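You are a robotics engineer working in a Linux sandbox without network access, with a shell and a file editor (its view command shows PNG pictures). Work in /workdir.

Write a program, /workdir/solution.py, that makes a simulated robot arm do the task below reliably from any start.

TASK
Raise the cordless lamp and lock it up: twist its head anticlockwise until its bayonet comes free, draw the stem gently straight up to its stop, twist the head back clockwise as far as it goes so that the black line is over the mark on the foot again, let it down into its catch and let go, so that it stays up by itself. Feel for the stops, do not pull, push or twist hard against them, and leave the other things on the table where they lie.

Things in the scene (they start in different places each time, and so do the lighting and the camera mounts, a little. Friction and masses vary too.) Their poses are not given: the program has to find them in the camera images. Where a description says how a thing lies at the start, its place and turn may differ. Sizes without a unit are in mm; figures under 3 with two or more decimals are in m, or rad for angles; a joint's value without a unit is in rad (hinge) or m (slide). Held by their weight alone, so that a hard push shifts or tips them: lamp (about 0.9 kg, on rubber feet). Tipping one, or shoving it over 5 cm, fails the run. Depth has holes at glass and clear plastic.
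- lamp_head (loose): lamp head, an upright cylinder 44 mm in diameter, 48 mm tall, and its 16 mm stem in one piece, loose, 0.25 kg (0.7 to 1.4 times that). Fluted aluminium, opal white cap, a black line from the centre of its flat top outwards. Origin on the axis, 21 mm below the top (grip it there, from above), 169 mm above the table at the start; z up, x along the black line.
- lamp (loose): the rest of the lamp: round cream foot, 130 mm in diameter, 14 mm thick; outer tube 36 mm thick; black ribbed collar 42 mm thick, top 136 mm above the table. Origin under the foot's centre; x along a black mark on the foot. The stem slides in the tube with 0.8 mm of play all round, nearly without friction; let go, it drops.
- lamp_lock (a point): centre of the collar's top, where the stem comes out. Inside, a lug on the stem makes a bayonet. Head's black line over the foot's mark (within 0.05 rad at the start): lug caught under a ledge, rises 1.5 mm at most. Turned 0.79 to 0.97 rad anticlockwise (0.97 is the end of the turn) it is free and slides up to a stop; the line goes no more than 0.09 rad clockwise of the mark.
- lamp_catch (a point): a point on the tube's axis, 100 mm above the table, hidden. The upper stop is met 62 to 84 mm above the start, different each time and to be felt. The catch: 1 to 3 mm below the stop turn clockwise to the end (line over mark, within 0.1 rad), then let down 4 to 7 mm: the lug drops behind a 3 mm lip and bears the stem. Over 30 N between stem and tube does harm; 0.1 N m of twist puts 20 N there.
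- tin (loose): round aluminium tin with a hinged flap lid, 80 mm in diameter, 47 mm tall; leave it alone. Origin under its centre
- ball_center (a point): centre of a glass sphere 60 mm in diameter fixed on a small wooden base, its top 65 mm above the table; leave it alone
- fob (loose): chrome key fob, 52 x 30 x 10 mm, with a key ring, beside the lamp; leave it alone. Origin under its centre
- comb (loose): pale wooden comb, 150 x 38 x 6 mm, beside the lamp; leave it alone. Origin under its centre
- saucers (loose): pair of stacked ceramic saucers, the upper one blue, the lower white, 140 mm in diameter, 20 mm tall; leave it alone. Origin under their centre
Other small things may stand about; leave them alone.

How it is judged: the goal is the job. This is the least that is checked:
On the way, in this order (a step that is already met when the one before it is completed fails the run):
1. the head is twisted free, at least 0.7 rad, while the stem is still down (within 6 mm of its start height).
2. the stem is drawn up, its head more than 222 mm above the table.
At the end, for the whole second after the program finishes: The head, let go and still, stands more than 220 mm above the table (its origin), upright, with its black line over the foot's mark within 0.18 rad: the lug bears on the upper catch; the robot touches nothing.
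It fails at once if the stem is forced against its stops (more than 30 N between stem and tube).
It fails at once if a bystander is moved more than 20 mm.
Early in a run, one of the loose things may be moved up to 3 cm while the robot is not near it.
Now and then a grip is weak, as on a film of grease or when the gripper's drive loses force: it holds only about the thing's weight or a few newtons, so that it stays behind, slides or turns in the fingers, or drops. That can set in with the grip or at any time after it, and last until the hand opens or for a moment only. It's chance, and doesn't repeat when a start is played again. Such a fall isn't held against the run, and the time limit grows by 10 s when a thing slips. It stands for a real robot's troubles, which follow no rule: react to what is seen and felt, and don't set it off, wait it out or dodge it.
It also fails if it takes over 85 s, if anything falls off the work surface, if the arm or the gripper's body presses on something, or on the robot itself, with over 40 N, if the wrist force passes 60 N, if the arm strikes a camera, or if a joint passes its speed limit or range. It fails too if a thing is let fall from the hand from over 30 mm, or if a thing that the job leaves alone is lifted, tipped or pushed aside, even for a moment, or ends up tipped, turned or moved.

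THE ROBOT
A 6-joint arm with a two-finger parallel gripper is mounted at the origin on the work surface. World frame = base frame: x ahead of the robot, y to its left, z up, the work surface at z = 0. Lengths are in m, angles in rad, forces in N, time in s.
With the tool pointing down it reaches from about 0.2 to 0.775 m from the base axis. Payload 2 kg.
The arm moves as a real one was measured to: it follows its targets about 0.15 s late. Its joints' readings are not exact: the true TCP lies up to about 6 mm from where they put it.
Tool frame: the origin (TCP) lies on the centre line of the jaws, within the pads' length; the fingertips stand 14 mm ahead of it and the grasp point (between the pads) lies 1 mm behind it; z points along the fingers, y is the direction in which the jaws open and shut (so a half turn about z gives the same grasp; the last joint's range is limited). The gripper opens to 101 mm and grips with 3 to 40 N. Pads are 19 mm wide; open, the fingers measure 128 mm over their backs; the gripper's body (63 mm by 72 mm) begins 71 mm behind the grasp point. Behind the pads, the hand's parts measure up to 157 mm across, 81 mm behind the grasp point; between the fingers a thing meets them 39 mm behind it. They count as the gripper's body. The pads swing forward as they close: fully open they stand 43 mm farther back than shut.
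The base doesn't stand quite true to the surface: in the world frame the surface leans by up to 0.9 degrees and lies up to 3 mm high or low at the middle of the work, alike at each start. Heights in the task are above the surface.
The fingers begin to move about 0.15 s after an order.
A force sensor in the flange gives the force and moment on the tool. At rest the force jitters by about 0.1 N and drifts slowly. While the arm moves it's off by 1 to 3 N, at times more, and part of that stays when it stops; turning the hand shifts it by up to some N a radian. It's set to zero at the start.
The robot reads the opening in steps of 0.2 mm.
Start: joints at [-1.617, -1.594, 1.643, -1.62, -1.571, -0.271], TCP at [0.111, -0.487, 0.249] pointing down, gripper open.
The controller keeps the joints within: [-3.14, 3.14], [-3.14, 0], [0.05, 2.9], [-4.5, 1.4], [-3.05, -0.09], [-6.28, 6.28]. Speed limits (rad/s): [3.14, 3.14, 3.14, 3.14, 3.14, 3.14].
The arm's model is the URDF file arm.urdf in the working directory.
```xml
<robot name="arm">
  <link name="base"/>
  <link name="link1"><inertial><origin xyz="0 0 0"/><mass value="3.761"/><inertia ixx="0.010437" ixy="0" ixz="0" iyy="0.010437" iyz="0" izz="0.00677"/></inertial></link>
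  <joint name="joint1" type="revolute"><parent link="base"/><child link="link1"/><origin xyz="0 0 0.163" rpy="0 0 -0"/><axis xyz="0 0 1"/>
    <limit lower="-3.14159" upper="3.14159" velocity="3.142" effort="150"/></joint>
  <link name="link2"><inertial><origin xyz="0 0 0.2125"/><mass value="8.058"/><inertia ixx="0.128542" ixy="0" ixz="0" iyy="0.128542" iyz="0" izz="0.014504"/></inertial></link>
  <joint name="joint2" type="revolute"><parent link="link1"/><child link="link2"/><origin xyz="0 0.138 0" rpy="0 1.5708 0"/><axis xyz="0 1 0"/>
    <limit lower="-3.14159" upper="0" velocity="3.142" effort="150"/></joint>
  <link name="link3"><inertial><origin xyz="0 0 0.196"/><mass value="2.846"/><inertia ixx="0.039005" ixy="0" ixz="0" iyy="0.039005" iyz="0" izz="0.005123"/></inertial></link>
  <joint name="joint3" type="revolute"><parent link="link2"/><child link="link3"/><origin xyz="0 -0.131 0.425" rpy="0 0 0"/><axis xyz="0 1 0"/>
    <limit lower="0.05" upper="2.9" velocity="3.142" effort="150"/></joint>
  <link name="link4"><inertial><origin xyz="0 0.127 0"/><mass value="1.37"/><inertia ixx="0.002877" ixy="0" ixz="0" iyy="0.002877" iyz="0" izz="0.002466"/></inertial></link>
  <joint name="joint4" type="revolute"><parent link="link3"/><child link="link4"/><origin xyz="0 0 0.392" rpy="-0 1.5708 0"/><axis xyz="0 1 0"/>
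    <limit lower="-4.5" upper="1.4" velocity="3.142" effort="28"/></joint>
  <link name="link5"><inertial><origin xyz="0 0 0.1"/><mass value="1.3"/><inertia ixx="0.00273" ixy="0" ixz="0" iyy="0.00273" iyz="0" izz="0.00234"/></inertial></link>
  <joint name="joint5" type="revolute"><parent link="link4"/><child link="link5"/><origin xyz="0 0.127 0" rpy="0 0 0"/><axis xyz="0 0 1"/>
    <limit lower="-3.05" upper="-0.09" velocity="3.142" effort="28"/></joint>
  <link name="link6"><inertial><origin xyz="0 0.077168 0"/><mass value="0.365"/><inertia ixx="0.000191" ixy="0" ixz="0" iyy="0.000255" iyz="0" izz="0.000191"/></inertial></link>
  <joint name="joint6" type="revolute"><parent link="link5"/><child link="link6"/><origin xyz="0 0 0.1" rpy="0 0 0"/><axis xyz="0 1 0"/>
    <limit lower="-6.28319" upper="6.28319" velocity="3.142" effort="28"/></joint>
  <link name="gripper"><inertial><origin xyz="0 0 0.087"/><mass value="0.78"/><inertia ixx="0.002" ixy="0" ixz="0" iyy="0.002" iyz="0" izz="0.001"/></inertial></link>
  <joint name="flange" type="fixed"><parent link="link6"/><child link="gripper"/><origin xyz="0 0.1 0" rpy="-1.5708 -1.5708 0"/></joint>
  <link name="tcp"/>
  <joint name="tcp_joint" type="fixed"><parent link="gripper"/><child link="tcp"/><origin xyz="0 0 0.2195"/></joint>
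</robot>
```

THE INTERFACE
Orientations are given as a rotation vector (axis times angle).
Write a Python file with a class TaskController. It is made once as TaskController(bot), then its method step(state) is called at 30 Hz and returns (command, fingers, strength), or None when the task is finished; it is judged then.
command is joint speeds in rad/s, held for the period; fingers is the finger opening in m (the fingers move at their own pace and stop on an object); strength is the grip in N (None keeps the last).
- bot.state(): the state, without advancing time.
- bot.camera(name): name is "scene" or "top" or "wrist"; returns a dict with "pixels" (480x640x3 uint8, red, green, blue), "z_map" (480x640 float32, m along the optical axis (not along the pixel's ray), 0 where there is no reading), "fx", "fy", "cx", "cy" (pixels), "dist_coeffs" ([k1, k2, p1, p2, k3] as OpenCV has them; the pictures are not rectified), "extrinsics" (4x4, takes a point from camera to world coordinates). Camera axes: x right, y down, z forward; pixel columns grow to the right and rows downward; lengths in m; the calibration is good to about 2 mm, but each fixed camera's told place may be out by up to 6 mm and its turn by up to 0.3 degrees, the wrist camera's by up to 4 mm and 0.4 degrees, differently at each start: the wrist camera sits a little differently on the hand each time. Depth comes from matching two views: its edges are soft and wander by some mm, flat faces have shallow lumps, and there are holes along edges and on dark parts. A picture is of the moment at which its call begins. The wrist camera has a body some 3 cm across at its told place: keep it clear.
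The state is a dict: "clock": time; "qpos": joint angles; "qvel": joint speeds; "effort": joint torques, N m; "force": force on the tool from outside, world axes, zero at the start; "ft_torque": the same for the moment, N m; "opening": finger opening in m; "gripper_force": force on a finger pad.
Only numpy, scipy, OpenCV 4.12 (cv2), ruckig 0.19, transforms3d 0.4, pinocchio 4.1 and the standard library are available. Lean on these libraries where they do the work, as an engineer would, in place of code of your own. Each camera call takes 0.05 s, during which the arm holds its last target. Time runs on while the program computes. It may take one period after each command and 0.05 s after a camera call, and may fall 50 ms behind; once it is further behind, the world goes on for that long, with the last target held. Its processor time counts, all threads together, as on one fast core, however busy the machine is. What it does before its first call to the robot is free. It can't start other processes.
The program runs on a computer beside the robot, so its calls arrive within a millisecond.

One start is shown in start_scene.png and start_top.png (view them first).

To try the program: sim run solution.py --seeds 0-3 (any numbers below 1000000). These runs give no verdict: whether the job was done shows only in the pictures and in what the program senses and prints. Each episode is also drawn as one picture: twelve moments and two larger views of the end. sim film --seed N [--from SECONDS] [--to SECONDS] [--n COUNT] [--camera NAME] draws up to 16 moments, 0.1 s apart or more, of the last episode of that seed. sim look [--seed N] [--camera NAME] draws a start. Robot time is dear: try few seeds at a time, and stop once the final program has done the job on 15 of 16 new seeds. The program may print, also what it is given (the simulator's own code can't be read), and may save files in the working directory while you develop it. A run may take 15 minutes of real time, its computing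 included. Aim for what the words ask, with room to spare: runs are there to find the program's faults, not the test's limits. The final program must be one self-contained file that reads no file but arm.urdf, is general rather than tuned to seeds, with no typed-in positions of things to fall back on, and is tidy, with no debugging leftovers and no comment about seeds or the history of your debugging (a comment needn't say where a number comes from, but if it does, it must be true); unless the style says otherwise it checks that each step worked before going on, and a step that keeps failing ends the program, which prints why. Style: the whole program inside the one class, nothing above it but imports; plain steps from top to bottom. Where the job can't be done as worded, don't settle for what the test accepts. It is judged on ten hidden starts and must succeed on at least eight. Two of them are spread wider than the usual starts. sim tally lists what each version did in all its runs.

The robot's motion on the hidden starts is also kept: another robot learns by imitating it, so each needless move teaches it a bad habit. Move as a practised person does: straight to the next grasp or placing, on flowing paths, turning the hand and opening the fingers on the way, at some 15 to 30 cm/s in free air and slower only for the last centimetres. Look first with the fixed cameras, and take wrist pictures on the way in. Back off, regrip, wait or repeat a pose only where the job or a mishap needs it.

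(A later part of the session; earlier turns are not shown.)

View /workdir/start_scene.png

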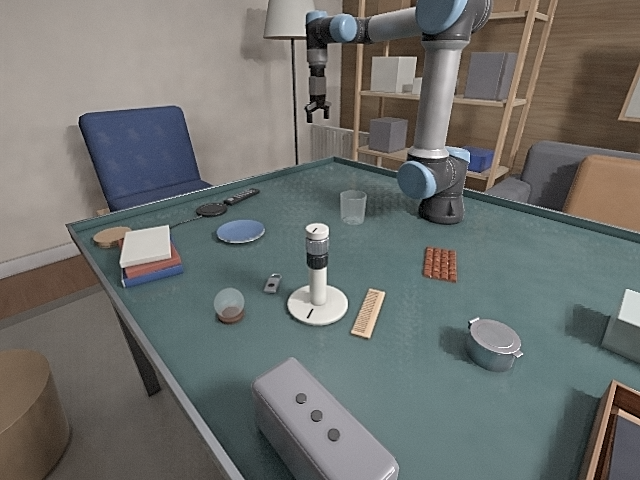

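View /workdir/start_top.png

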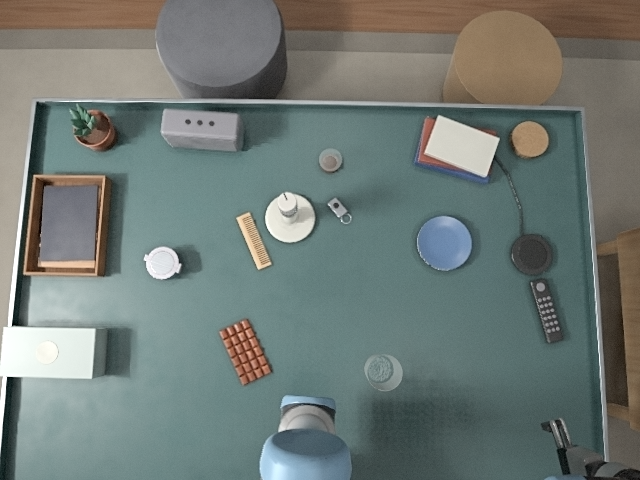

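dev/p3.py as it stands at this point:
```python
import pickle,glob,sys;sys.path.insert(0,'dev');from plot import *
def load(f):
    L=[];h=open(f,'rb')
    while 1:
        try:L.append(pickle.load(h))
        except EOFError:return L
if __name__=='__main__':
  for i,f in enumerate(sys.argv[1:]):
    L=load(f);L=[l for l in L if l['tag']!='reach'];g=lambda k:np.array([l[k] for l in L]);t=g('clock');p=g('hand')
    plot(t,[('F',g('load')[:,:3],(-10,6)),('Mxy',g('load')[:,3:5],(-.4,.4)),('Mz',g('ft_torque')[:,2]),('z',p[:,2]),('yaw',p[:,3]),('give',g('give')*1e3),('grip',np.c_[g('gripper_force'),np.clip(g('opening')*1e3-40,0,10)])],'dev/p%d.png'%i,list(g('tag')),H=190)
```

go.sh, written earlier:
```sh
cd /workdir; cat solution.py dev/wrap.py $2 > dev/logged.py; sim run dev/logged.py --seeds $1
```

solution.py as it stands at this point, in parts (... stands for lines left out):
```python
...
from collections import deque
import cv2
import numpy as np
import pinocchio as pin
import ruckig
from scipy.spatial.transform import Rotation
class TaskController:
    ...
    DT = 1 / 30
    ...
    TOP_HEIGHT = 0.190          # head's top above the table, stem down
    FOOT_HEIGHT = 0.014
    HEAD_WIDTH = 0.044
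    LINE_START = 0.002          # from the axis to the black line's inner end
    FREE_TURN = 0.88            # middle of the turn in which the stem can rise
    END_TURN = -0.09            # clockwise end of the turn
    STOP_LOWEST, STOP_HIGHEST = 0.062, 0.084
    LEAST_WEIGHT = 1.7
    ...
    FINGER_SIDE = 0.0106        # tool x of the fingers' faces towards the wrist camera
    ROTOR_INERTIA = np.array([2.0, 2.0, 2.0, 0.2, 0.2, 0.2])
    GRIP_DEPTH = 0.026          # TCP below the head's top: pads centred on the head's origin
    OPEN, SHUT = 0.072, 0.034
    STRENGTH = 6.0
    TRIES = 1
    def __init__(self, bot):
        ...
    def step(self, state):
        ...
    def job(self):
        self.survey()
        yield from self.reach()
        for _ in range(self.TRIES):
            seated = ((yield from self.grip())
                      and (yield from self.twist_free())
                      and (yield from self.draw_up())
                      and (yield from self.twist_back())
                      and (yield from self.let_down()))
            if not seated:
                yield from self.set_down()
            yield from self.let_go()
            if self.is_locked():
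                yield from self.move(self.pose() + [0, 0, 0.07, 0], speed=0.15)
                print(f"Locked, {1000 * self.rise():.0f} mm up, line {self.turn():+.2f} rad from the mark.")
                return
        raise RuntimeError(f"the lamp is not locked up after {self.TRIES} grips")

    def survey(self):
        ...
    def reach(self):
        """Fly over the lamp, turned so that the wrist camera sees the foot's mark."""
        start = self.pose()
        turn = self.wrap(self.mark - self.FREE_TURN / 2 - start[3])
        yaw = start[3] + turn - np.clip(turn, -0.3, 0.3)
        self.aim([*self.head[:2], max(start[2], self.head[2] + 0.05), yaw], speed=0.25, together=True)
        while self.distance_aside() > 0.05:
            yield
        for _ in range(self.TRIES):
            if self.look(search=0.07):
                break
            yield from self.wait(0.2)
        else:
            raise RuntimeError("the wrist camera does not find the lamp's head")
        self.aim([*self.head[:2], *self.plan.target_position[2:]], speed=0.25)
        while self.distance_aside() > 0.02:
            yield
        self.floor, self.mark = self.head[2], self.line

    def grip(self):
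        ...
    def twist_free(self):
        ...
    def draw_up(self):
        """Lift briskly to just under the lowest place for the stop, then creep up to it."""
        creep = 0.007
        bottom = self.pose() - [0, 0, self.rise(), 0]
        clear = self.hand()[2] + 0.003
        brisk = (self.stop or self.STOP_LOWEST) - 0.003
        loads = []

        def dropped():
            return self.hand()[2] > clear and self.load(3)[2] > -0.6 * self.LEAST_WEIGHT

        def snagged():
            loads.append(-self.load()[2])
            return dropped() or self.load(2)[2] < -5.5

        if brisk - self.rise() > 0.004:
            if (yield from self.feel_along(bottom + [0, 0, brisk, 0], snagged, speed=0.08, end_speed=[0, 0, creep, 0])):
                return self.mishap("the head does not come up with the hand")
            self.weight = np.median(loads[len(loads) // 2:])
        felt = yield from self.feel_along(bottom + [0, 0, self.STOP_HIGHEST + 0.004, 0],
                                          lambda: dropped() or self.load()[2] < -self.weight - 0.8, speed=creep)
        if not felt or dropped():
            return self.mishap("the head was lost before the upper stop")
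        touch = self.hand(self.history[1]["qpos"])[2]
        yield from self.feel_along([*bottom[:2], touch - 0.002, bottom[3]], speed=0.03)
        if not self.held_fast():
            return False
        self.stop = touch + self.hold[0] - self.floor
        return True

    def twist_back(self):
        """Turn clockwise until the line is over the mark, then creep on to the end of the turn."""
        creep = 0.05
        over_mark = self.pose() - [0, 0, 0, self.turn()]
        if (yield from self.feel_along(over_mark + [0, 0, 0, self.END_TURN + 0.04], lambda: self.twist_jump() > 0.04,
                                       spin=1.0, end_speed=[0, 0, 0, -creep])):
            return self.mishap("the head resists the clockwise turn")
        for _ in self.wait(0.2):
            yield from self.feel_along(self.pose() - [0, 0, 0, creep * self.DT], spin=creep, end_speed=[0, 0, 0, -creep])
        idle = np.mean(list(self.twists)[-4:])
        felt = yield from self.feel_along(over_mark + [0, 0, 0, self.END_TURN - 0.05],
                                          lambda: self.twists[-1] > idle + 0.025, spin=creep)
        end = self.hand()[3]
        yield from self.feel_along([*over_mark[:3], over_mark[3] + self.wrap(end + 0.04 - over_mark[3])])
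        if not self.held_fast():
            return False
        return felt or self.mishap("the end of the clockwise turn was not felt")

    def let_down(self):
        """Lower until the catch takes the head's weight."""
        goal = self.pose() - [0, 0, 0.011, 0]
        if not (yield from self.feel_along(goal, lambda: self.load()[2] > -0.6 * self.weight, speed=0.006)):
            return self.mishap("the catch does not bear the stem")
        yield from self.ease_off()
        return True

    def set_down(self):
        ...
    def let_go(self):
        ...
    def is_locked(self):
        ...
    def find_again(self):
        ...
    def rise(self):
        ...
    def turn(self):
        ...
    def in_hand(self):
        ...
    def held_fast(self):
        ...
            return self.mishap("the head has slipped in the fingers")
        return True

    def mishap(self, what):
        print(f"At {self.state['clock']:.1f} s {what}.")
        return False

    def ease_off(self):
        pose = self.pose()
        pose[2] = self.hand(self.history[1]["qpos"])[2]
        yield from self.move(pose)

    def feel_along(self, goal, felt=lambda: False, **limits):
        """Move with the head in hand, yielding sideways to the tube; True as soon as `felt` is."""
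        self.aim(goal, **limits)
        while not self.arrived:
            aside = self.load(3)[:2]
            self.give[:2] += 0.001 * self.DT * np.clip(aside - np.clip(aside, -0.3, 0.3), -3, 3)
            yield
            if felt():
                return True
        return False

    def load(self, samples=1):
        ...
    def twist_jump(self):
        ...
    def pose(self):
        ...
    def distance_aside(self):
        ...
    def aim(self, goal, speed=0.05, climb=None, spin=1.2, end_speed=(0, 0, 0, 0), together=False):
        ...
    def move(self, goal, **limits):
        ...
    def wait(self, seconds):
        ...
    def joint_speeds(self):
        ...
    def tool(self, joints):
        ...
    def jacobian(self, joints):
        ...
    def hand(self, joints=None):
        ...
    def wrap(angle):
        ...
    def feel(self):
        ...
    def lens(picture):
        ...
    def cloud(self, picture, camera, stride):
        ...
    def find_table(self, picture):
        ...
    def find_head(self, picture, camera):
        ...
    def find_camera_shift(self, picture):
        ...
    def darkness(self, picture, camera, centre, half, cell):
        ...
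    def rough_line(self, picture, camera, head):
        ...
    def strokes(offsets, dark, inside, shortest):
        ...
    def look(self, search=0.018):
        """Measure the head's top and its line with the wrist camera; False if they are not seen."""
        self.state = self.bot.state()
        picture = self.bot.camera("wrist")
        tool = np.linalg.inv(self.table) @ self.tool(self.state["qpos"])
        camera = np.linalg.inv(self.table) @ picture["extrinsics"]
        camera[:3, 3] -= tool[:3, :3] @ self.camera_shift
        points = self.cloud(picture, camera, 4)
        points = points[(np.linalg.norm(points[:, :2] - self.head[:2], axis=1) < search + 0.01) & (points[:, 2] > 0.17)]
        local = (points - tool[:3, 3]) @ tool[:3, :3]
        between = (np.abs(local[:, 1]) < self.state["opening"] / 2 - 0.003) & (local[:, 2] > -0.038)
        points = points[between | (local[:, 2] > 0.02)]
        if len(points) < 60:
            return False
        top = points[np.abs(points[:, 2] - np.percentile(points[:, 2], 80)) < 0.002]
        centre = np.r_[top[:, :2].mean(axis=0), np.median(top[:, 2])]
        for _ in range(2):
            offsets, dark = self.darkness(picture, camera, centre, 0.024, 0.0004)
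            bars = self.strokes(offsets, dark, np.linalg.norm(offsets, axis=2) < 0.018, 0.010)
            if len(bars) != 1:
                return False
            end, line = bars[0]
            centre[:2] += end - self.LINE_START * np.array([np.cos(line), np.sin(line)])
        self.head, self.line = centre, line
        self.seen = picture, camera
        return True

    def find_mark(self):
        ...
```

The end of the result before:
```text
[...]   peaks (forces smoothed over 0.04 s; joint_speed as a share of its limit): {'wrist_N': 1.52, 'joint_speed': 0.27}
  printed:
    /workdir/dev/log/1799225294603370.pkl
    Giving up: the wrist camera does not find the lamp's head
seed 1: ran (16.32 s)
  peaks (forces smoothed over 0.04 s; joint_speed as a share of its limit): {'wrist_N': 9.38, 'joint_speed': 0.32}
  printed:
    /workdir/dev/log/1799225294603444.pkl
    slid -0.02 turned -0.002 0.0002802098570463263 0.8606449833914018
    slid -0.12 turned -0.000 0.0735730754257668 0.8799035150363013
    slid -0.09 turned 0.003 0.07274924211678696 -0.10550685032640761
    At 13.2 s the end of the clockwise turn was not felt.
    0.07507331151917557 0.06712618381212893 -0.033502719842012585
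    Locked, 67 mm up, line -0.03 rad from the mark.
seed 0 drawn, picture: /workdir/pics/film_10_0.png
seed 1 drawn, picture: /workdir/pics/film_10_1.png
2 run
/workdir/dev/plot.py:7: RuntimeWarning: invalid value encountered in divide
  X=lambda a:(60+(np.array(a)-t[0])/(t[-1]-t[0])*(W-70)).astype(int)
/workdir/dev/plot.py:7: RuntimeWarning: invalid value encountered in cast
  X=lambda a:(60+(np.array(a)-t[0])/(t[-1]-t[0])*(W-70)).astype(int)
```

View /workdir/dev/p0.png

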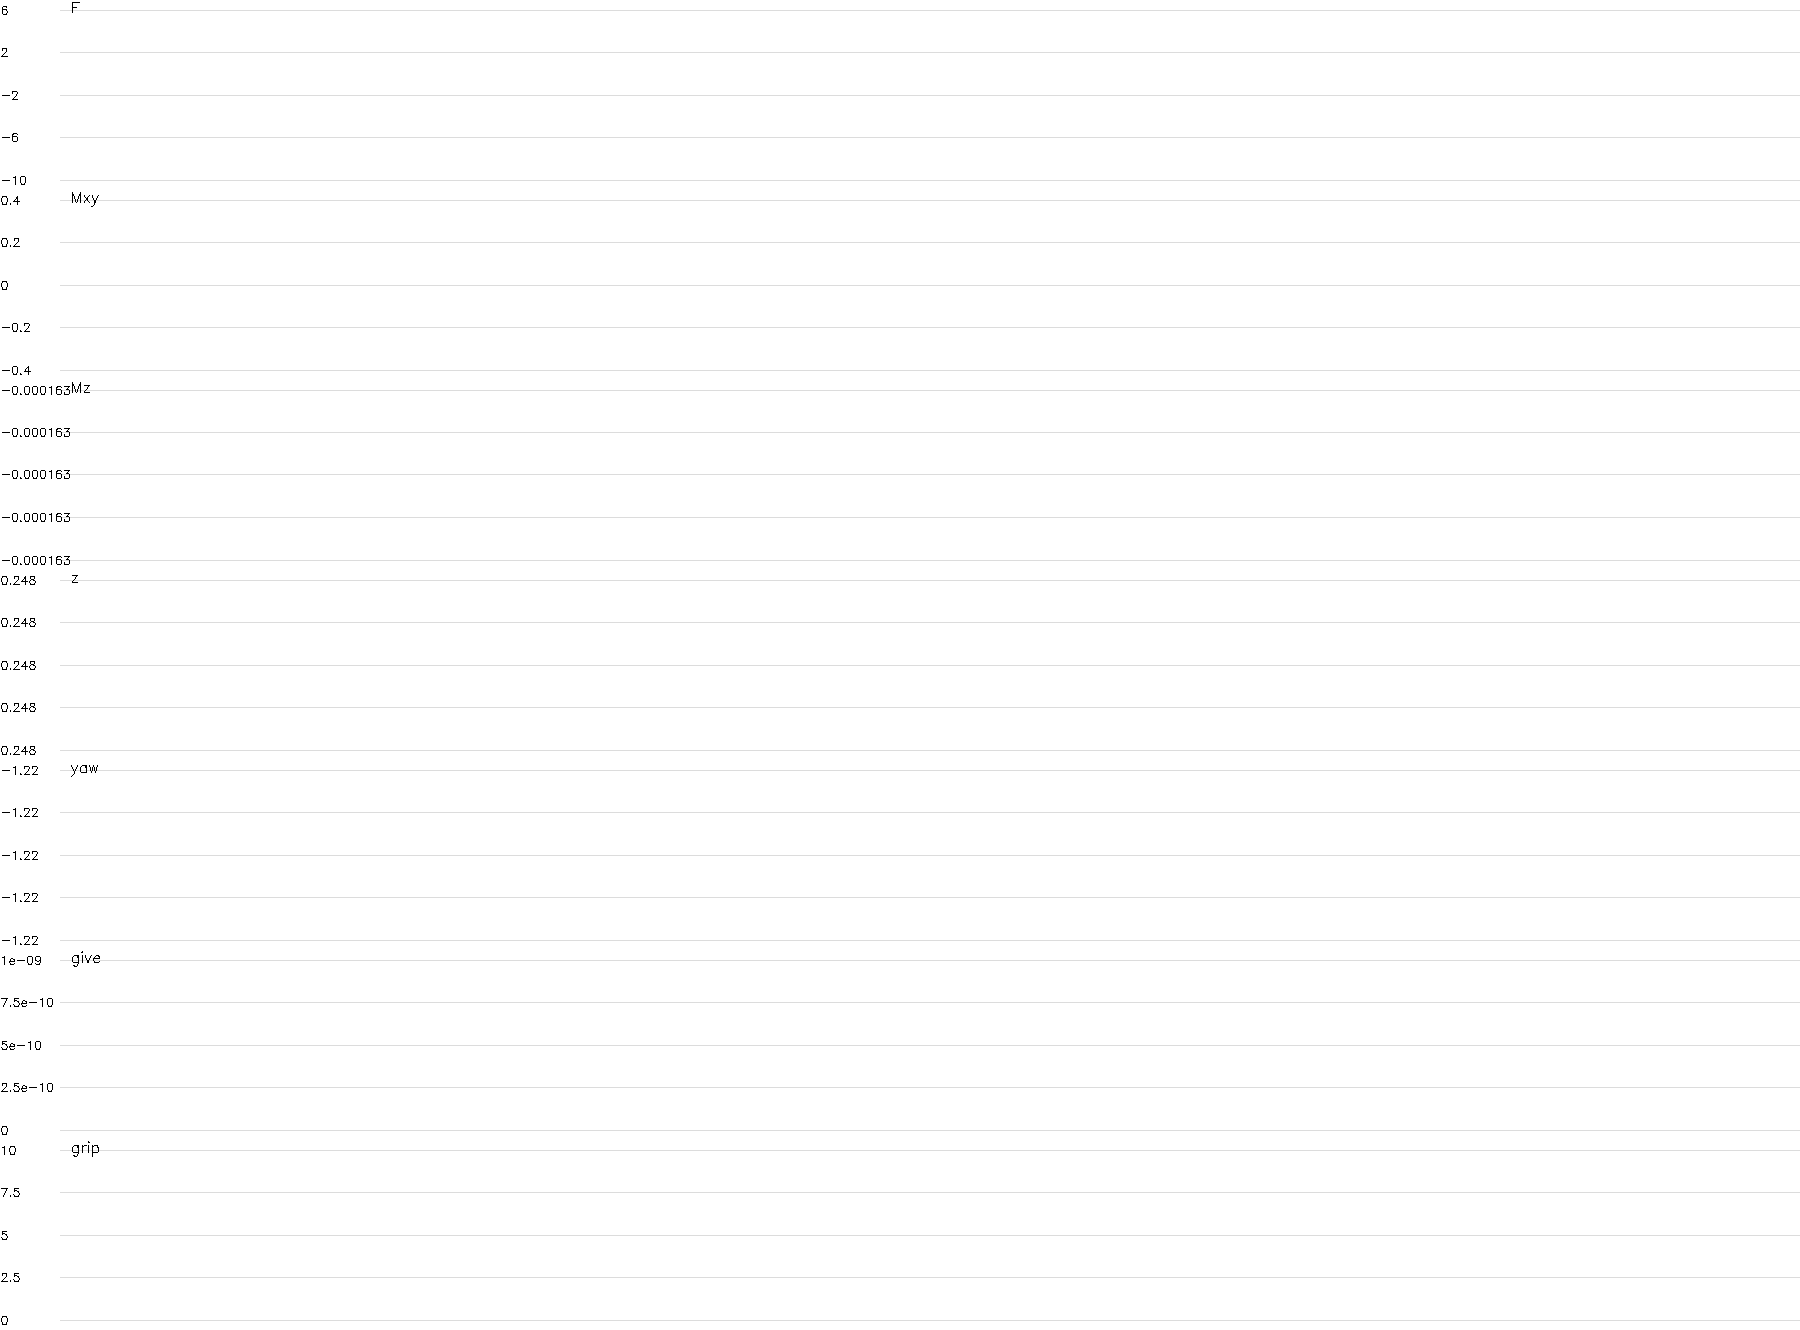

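```bash
cd /workdir; python3 - <<'E'
import sys,glob;sys.path.insert(0,'dev');from p3 import *
o=[]
for f in sorted(glob.glob('dev/log/*'))[-2:]:
    o+=[p['pixels'][...,::-1] for l in load(f) for p in l['pics'] if p['name']=='wrist'][1:]
o=o[:9];o+=[o[0]*0]*(9-len(o))
cv2.imwrite('dev/a.png',np.vstack([np.hstack(o[i:i+3]) for i in(0,3,6)]))
E
```

View /workdir/dev/p1.png

View /workdir/dev/a.png

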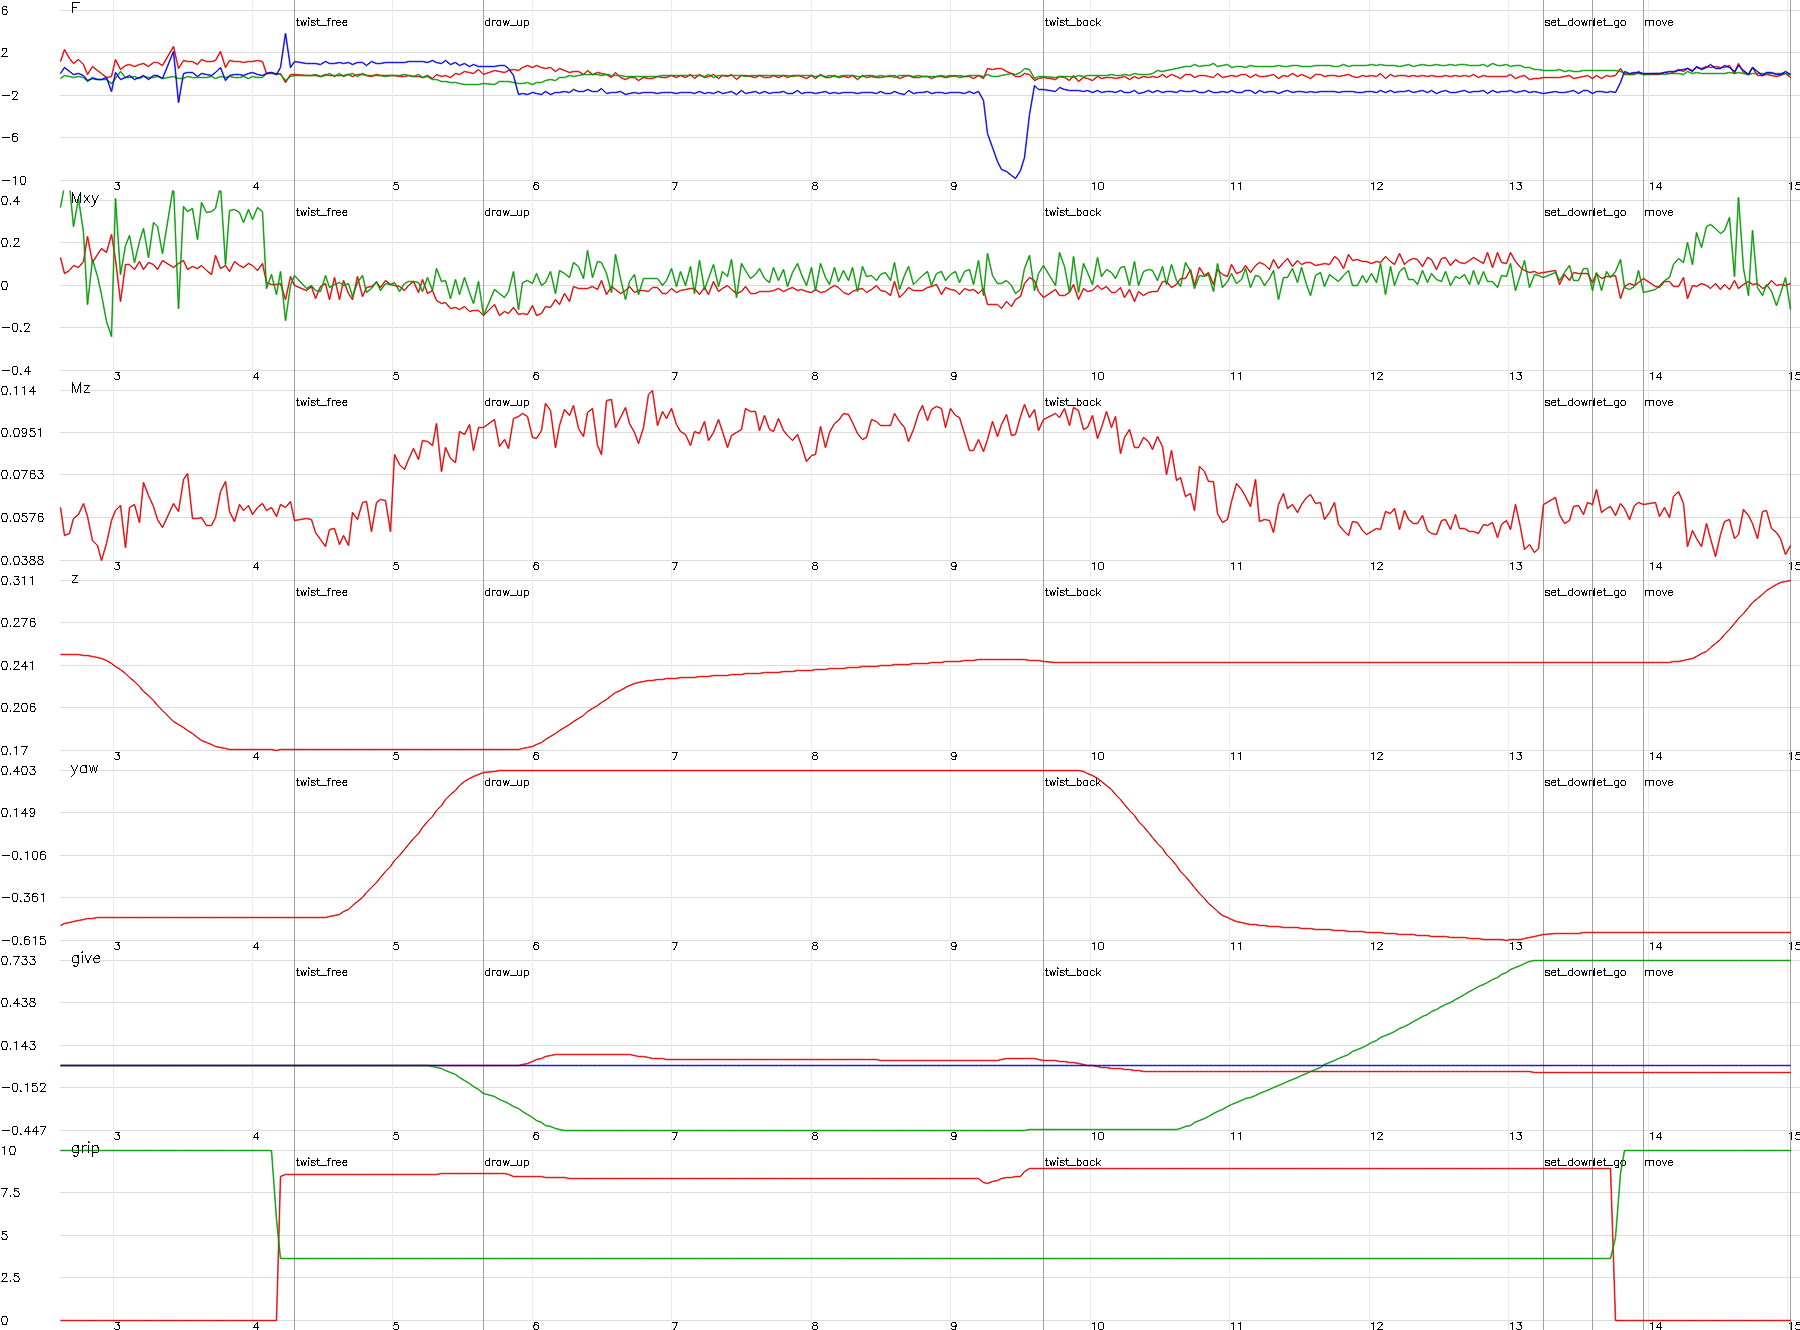

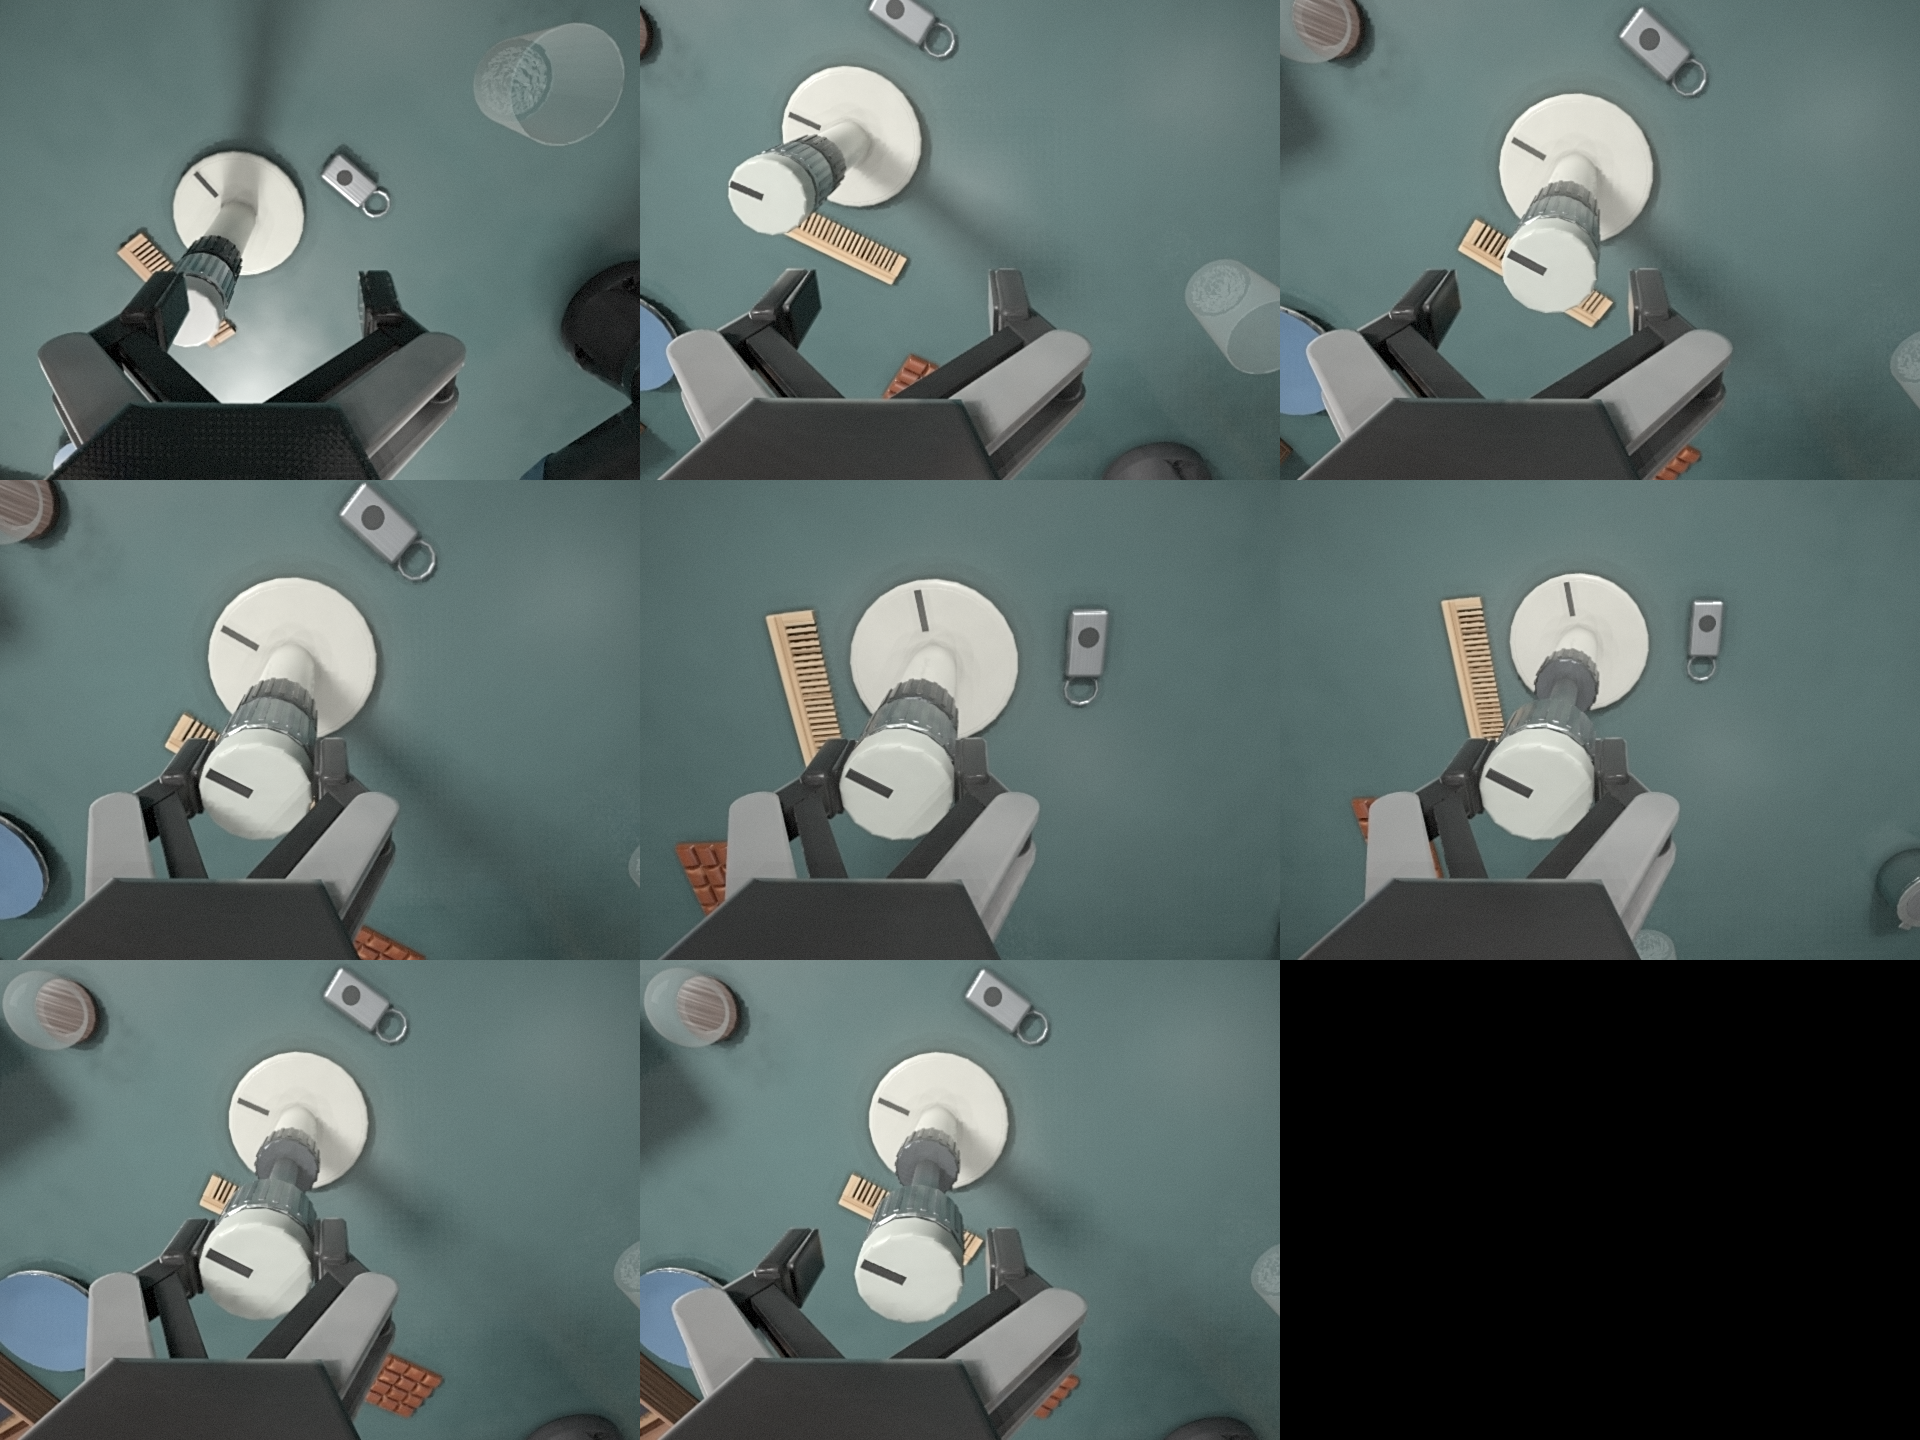

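```bash
cd /workdir; python3 - <<'E'
s=open('solution.py').read()
def rep(a,b):
    global s
    assert a in s,a
    s=s.replace(a,b)
rep("TRIES = 1","TRIES = 4")
rep("while self.distance_aside() > 0.05:","while np.linalg.norm(self.hand()[:2] - self.head[:2]) > 0.04:")
rep("creep = 0.007","creep = 0.006")
rep("""        yield from self.feel_along([*bottom[:2], touch - 0.002, bottom[3]], speed=0.03)""","""        self.recoil(2, -0.0015)
        yield from self.feel_along([*bottom[:2], touch - 0.002, bottom[3]], speed=0.03)
        yield from self.wait(0.15)""")
rep("""self.END_TURN - 0.05],
                                          lambda: self.twists[-1] > idle + 0.025, spin=creep)
        end = self.hand()[3]
""","""self.END_TURN - 0.13],
                                          lambda: self.twists[-1] > idle + 0.025, spin=creep, yielding=0)
        end = self.hand()[3]
        self.recoil(3, 0.02)
""")
rep("end + 0.04 -","end + 0.08 -")
rep("lambda: False, **limits","lambda: False, yielding=0.001, **limits")
rep("+= 0.001 * self.DT","+= yielding * self.DT")
rep("        yield from self.ease_off()\n","        self.recoil(2, 0)\n")
a=s.index("    def ease_off");b=s.index("    def feel_along")
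s=s[:a]+'''    def recoil(self, axis, back):
        """Stop at once: the target runs ahead of the arm, so pull it back to the arm and `back` beyond."""
        pose = self.pose()
        pose[axis] += self.wrap(self.hand(self.history[1]["qpos"])[axis] + back - pose[axis])
        self.plan.current_position = pose
        self.plan.current_velocity = self.plan.current_acceleration = [0.0] * 4
        self.arrived = True

'''+s[b:]
rep("        self.head, self.line = centre, line\n","        self.head, self.line = centre, line\n        print('look',self.state['clock'],centre*1000,line,self.mark)\n")
rep("for _ in range(self.TRIES):\n            seated","for _ in range(1):\n            seated")
open('solution.py','w').write(s)
E
sh dev/go.sh 0-1; python3 dev/p3.py $(ls dev/log/*|tail -2)
```

View /workdir/dev/p0.png

View /workdir/dev/p1.png

```text
seed 0: ran (12.07 s)
  peaks (forces smoothed over 0.04 s; joint_speed as a share of its limit): {'wrist_N': 7.85, 'joint_speed': 0.32}
  printed:
    /workdir/dev/log/1799225391449634.pkl
    look 2.4333 [453.85991514  17.00031367 196.92356974] -0.5293014368942629 -0.47729437589260904
    look 3.2167 [454.24583073  16.68790654 196.70601785] -0.542007932270866 -0.5293014368942629
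    look 4.1333 [454.33909547  16.42875923 196.68871781] -0.525872979577673 -0.5293014368942629
    look 5.4167 [454.30830464  16.62480903 196.75228503] 0.2731547667693691 -0.5702659112500428
    slid 0.12 turned -0.015 -0.00017128471558502945 0.8434206780194118
    look 10.0 [454.2338495   16.66395896 269.19164494] 0.30056246234558115 -0.5702659112500428
    slid -2.03 turned -0.009 0.07226807520107309 0.8708283735956242
    At 10.0 s the head has slipped in the fingers.
    look 10.7167 [453.82068968  16.99683283 212.26261541] 0.2953321408075761 -0.5702659112500428
    None 0.015339045667920714 0.8628876801420553
    Giving up: the lamp is not locked up after 4 grips
seed 1: ran (19.02 s)
  peaks (forces smoothed over 0.04 s; joint_speed as a share of its limit): {'wrist_N': 6.84, 'joint_speed': 0.32}
  printed:
    /workdir/dev/log/1799225391432237.pkl
    look 2.6 [601.34702564  44.84946092 196.32083756] 0.554064109889088 0.2595573907658384
    look 3.3833 [601.59233185  44.24419389 196.46131945] 0.549321609787177 0.554064109889088
    look 4.3667 [601.74434691  44.27149319 196.53047631] 0.5528178874335014 0.554064109889088
    look 5.6833 [601.71147743  44.14324218 196.6325807 ] 1.4053357626800156 0.5503063743612014
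    slid 0.09 turned -0.001 0.0003117431379786595 0.855029388318814
    look 10.0333 [601.60840186  43.90057755 269.26298875] 1.4227703286358153 0.5503063743612014
    slid 0.03 turned -0.008 0.07294215118589242 0.8724639542746138
    look 15.2167 [601.81547735  44.14570561 269.12427798] 0.4040558327088425 0.5503063743612014
    slid 0.05 turned -0.004 0.0728034404224856 -0.14625054165235873
    look 16.6667 [594.067126    44.78140796 263.43963935] 0.5051147432055056 0.5503063743612014
    0.07498695044419335 0.06711880179082075 -0.04737574036928027
    Locked, 67 mm up, line -0.05 rad from the mark.
seed 0 drawn, picture: /workdir/pics/film_12_0.png
seed 1 drawn, picture: /workdir/pics/film_12_1.png
2 run
```

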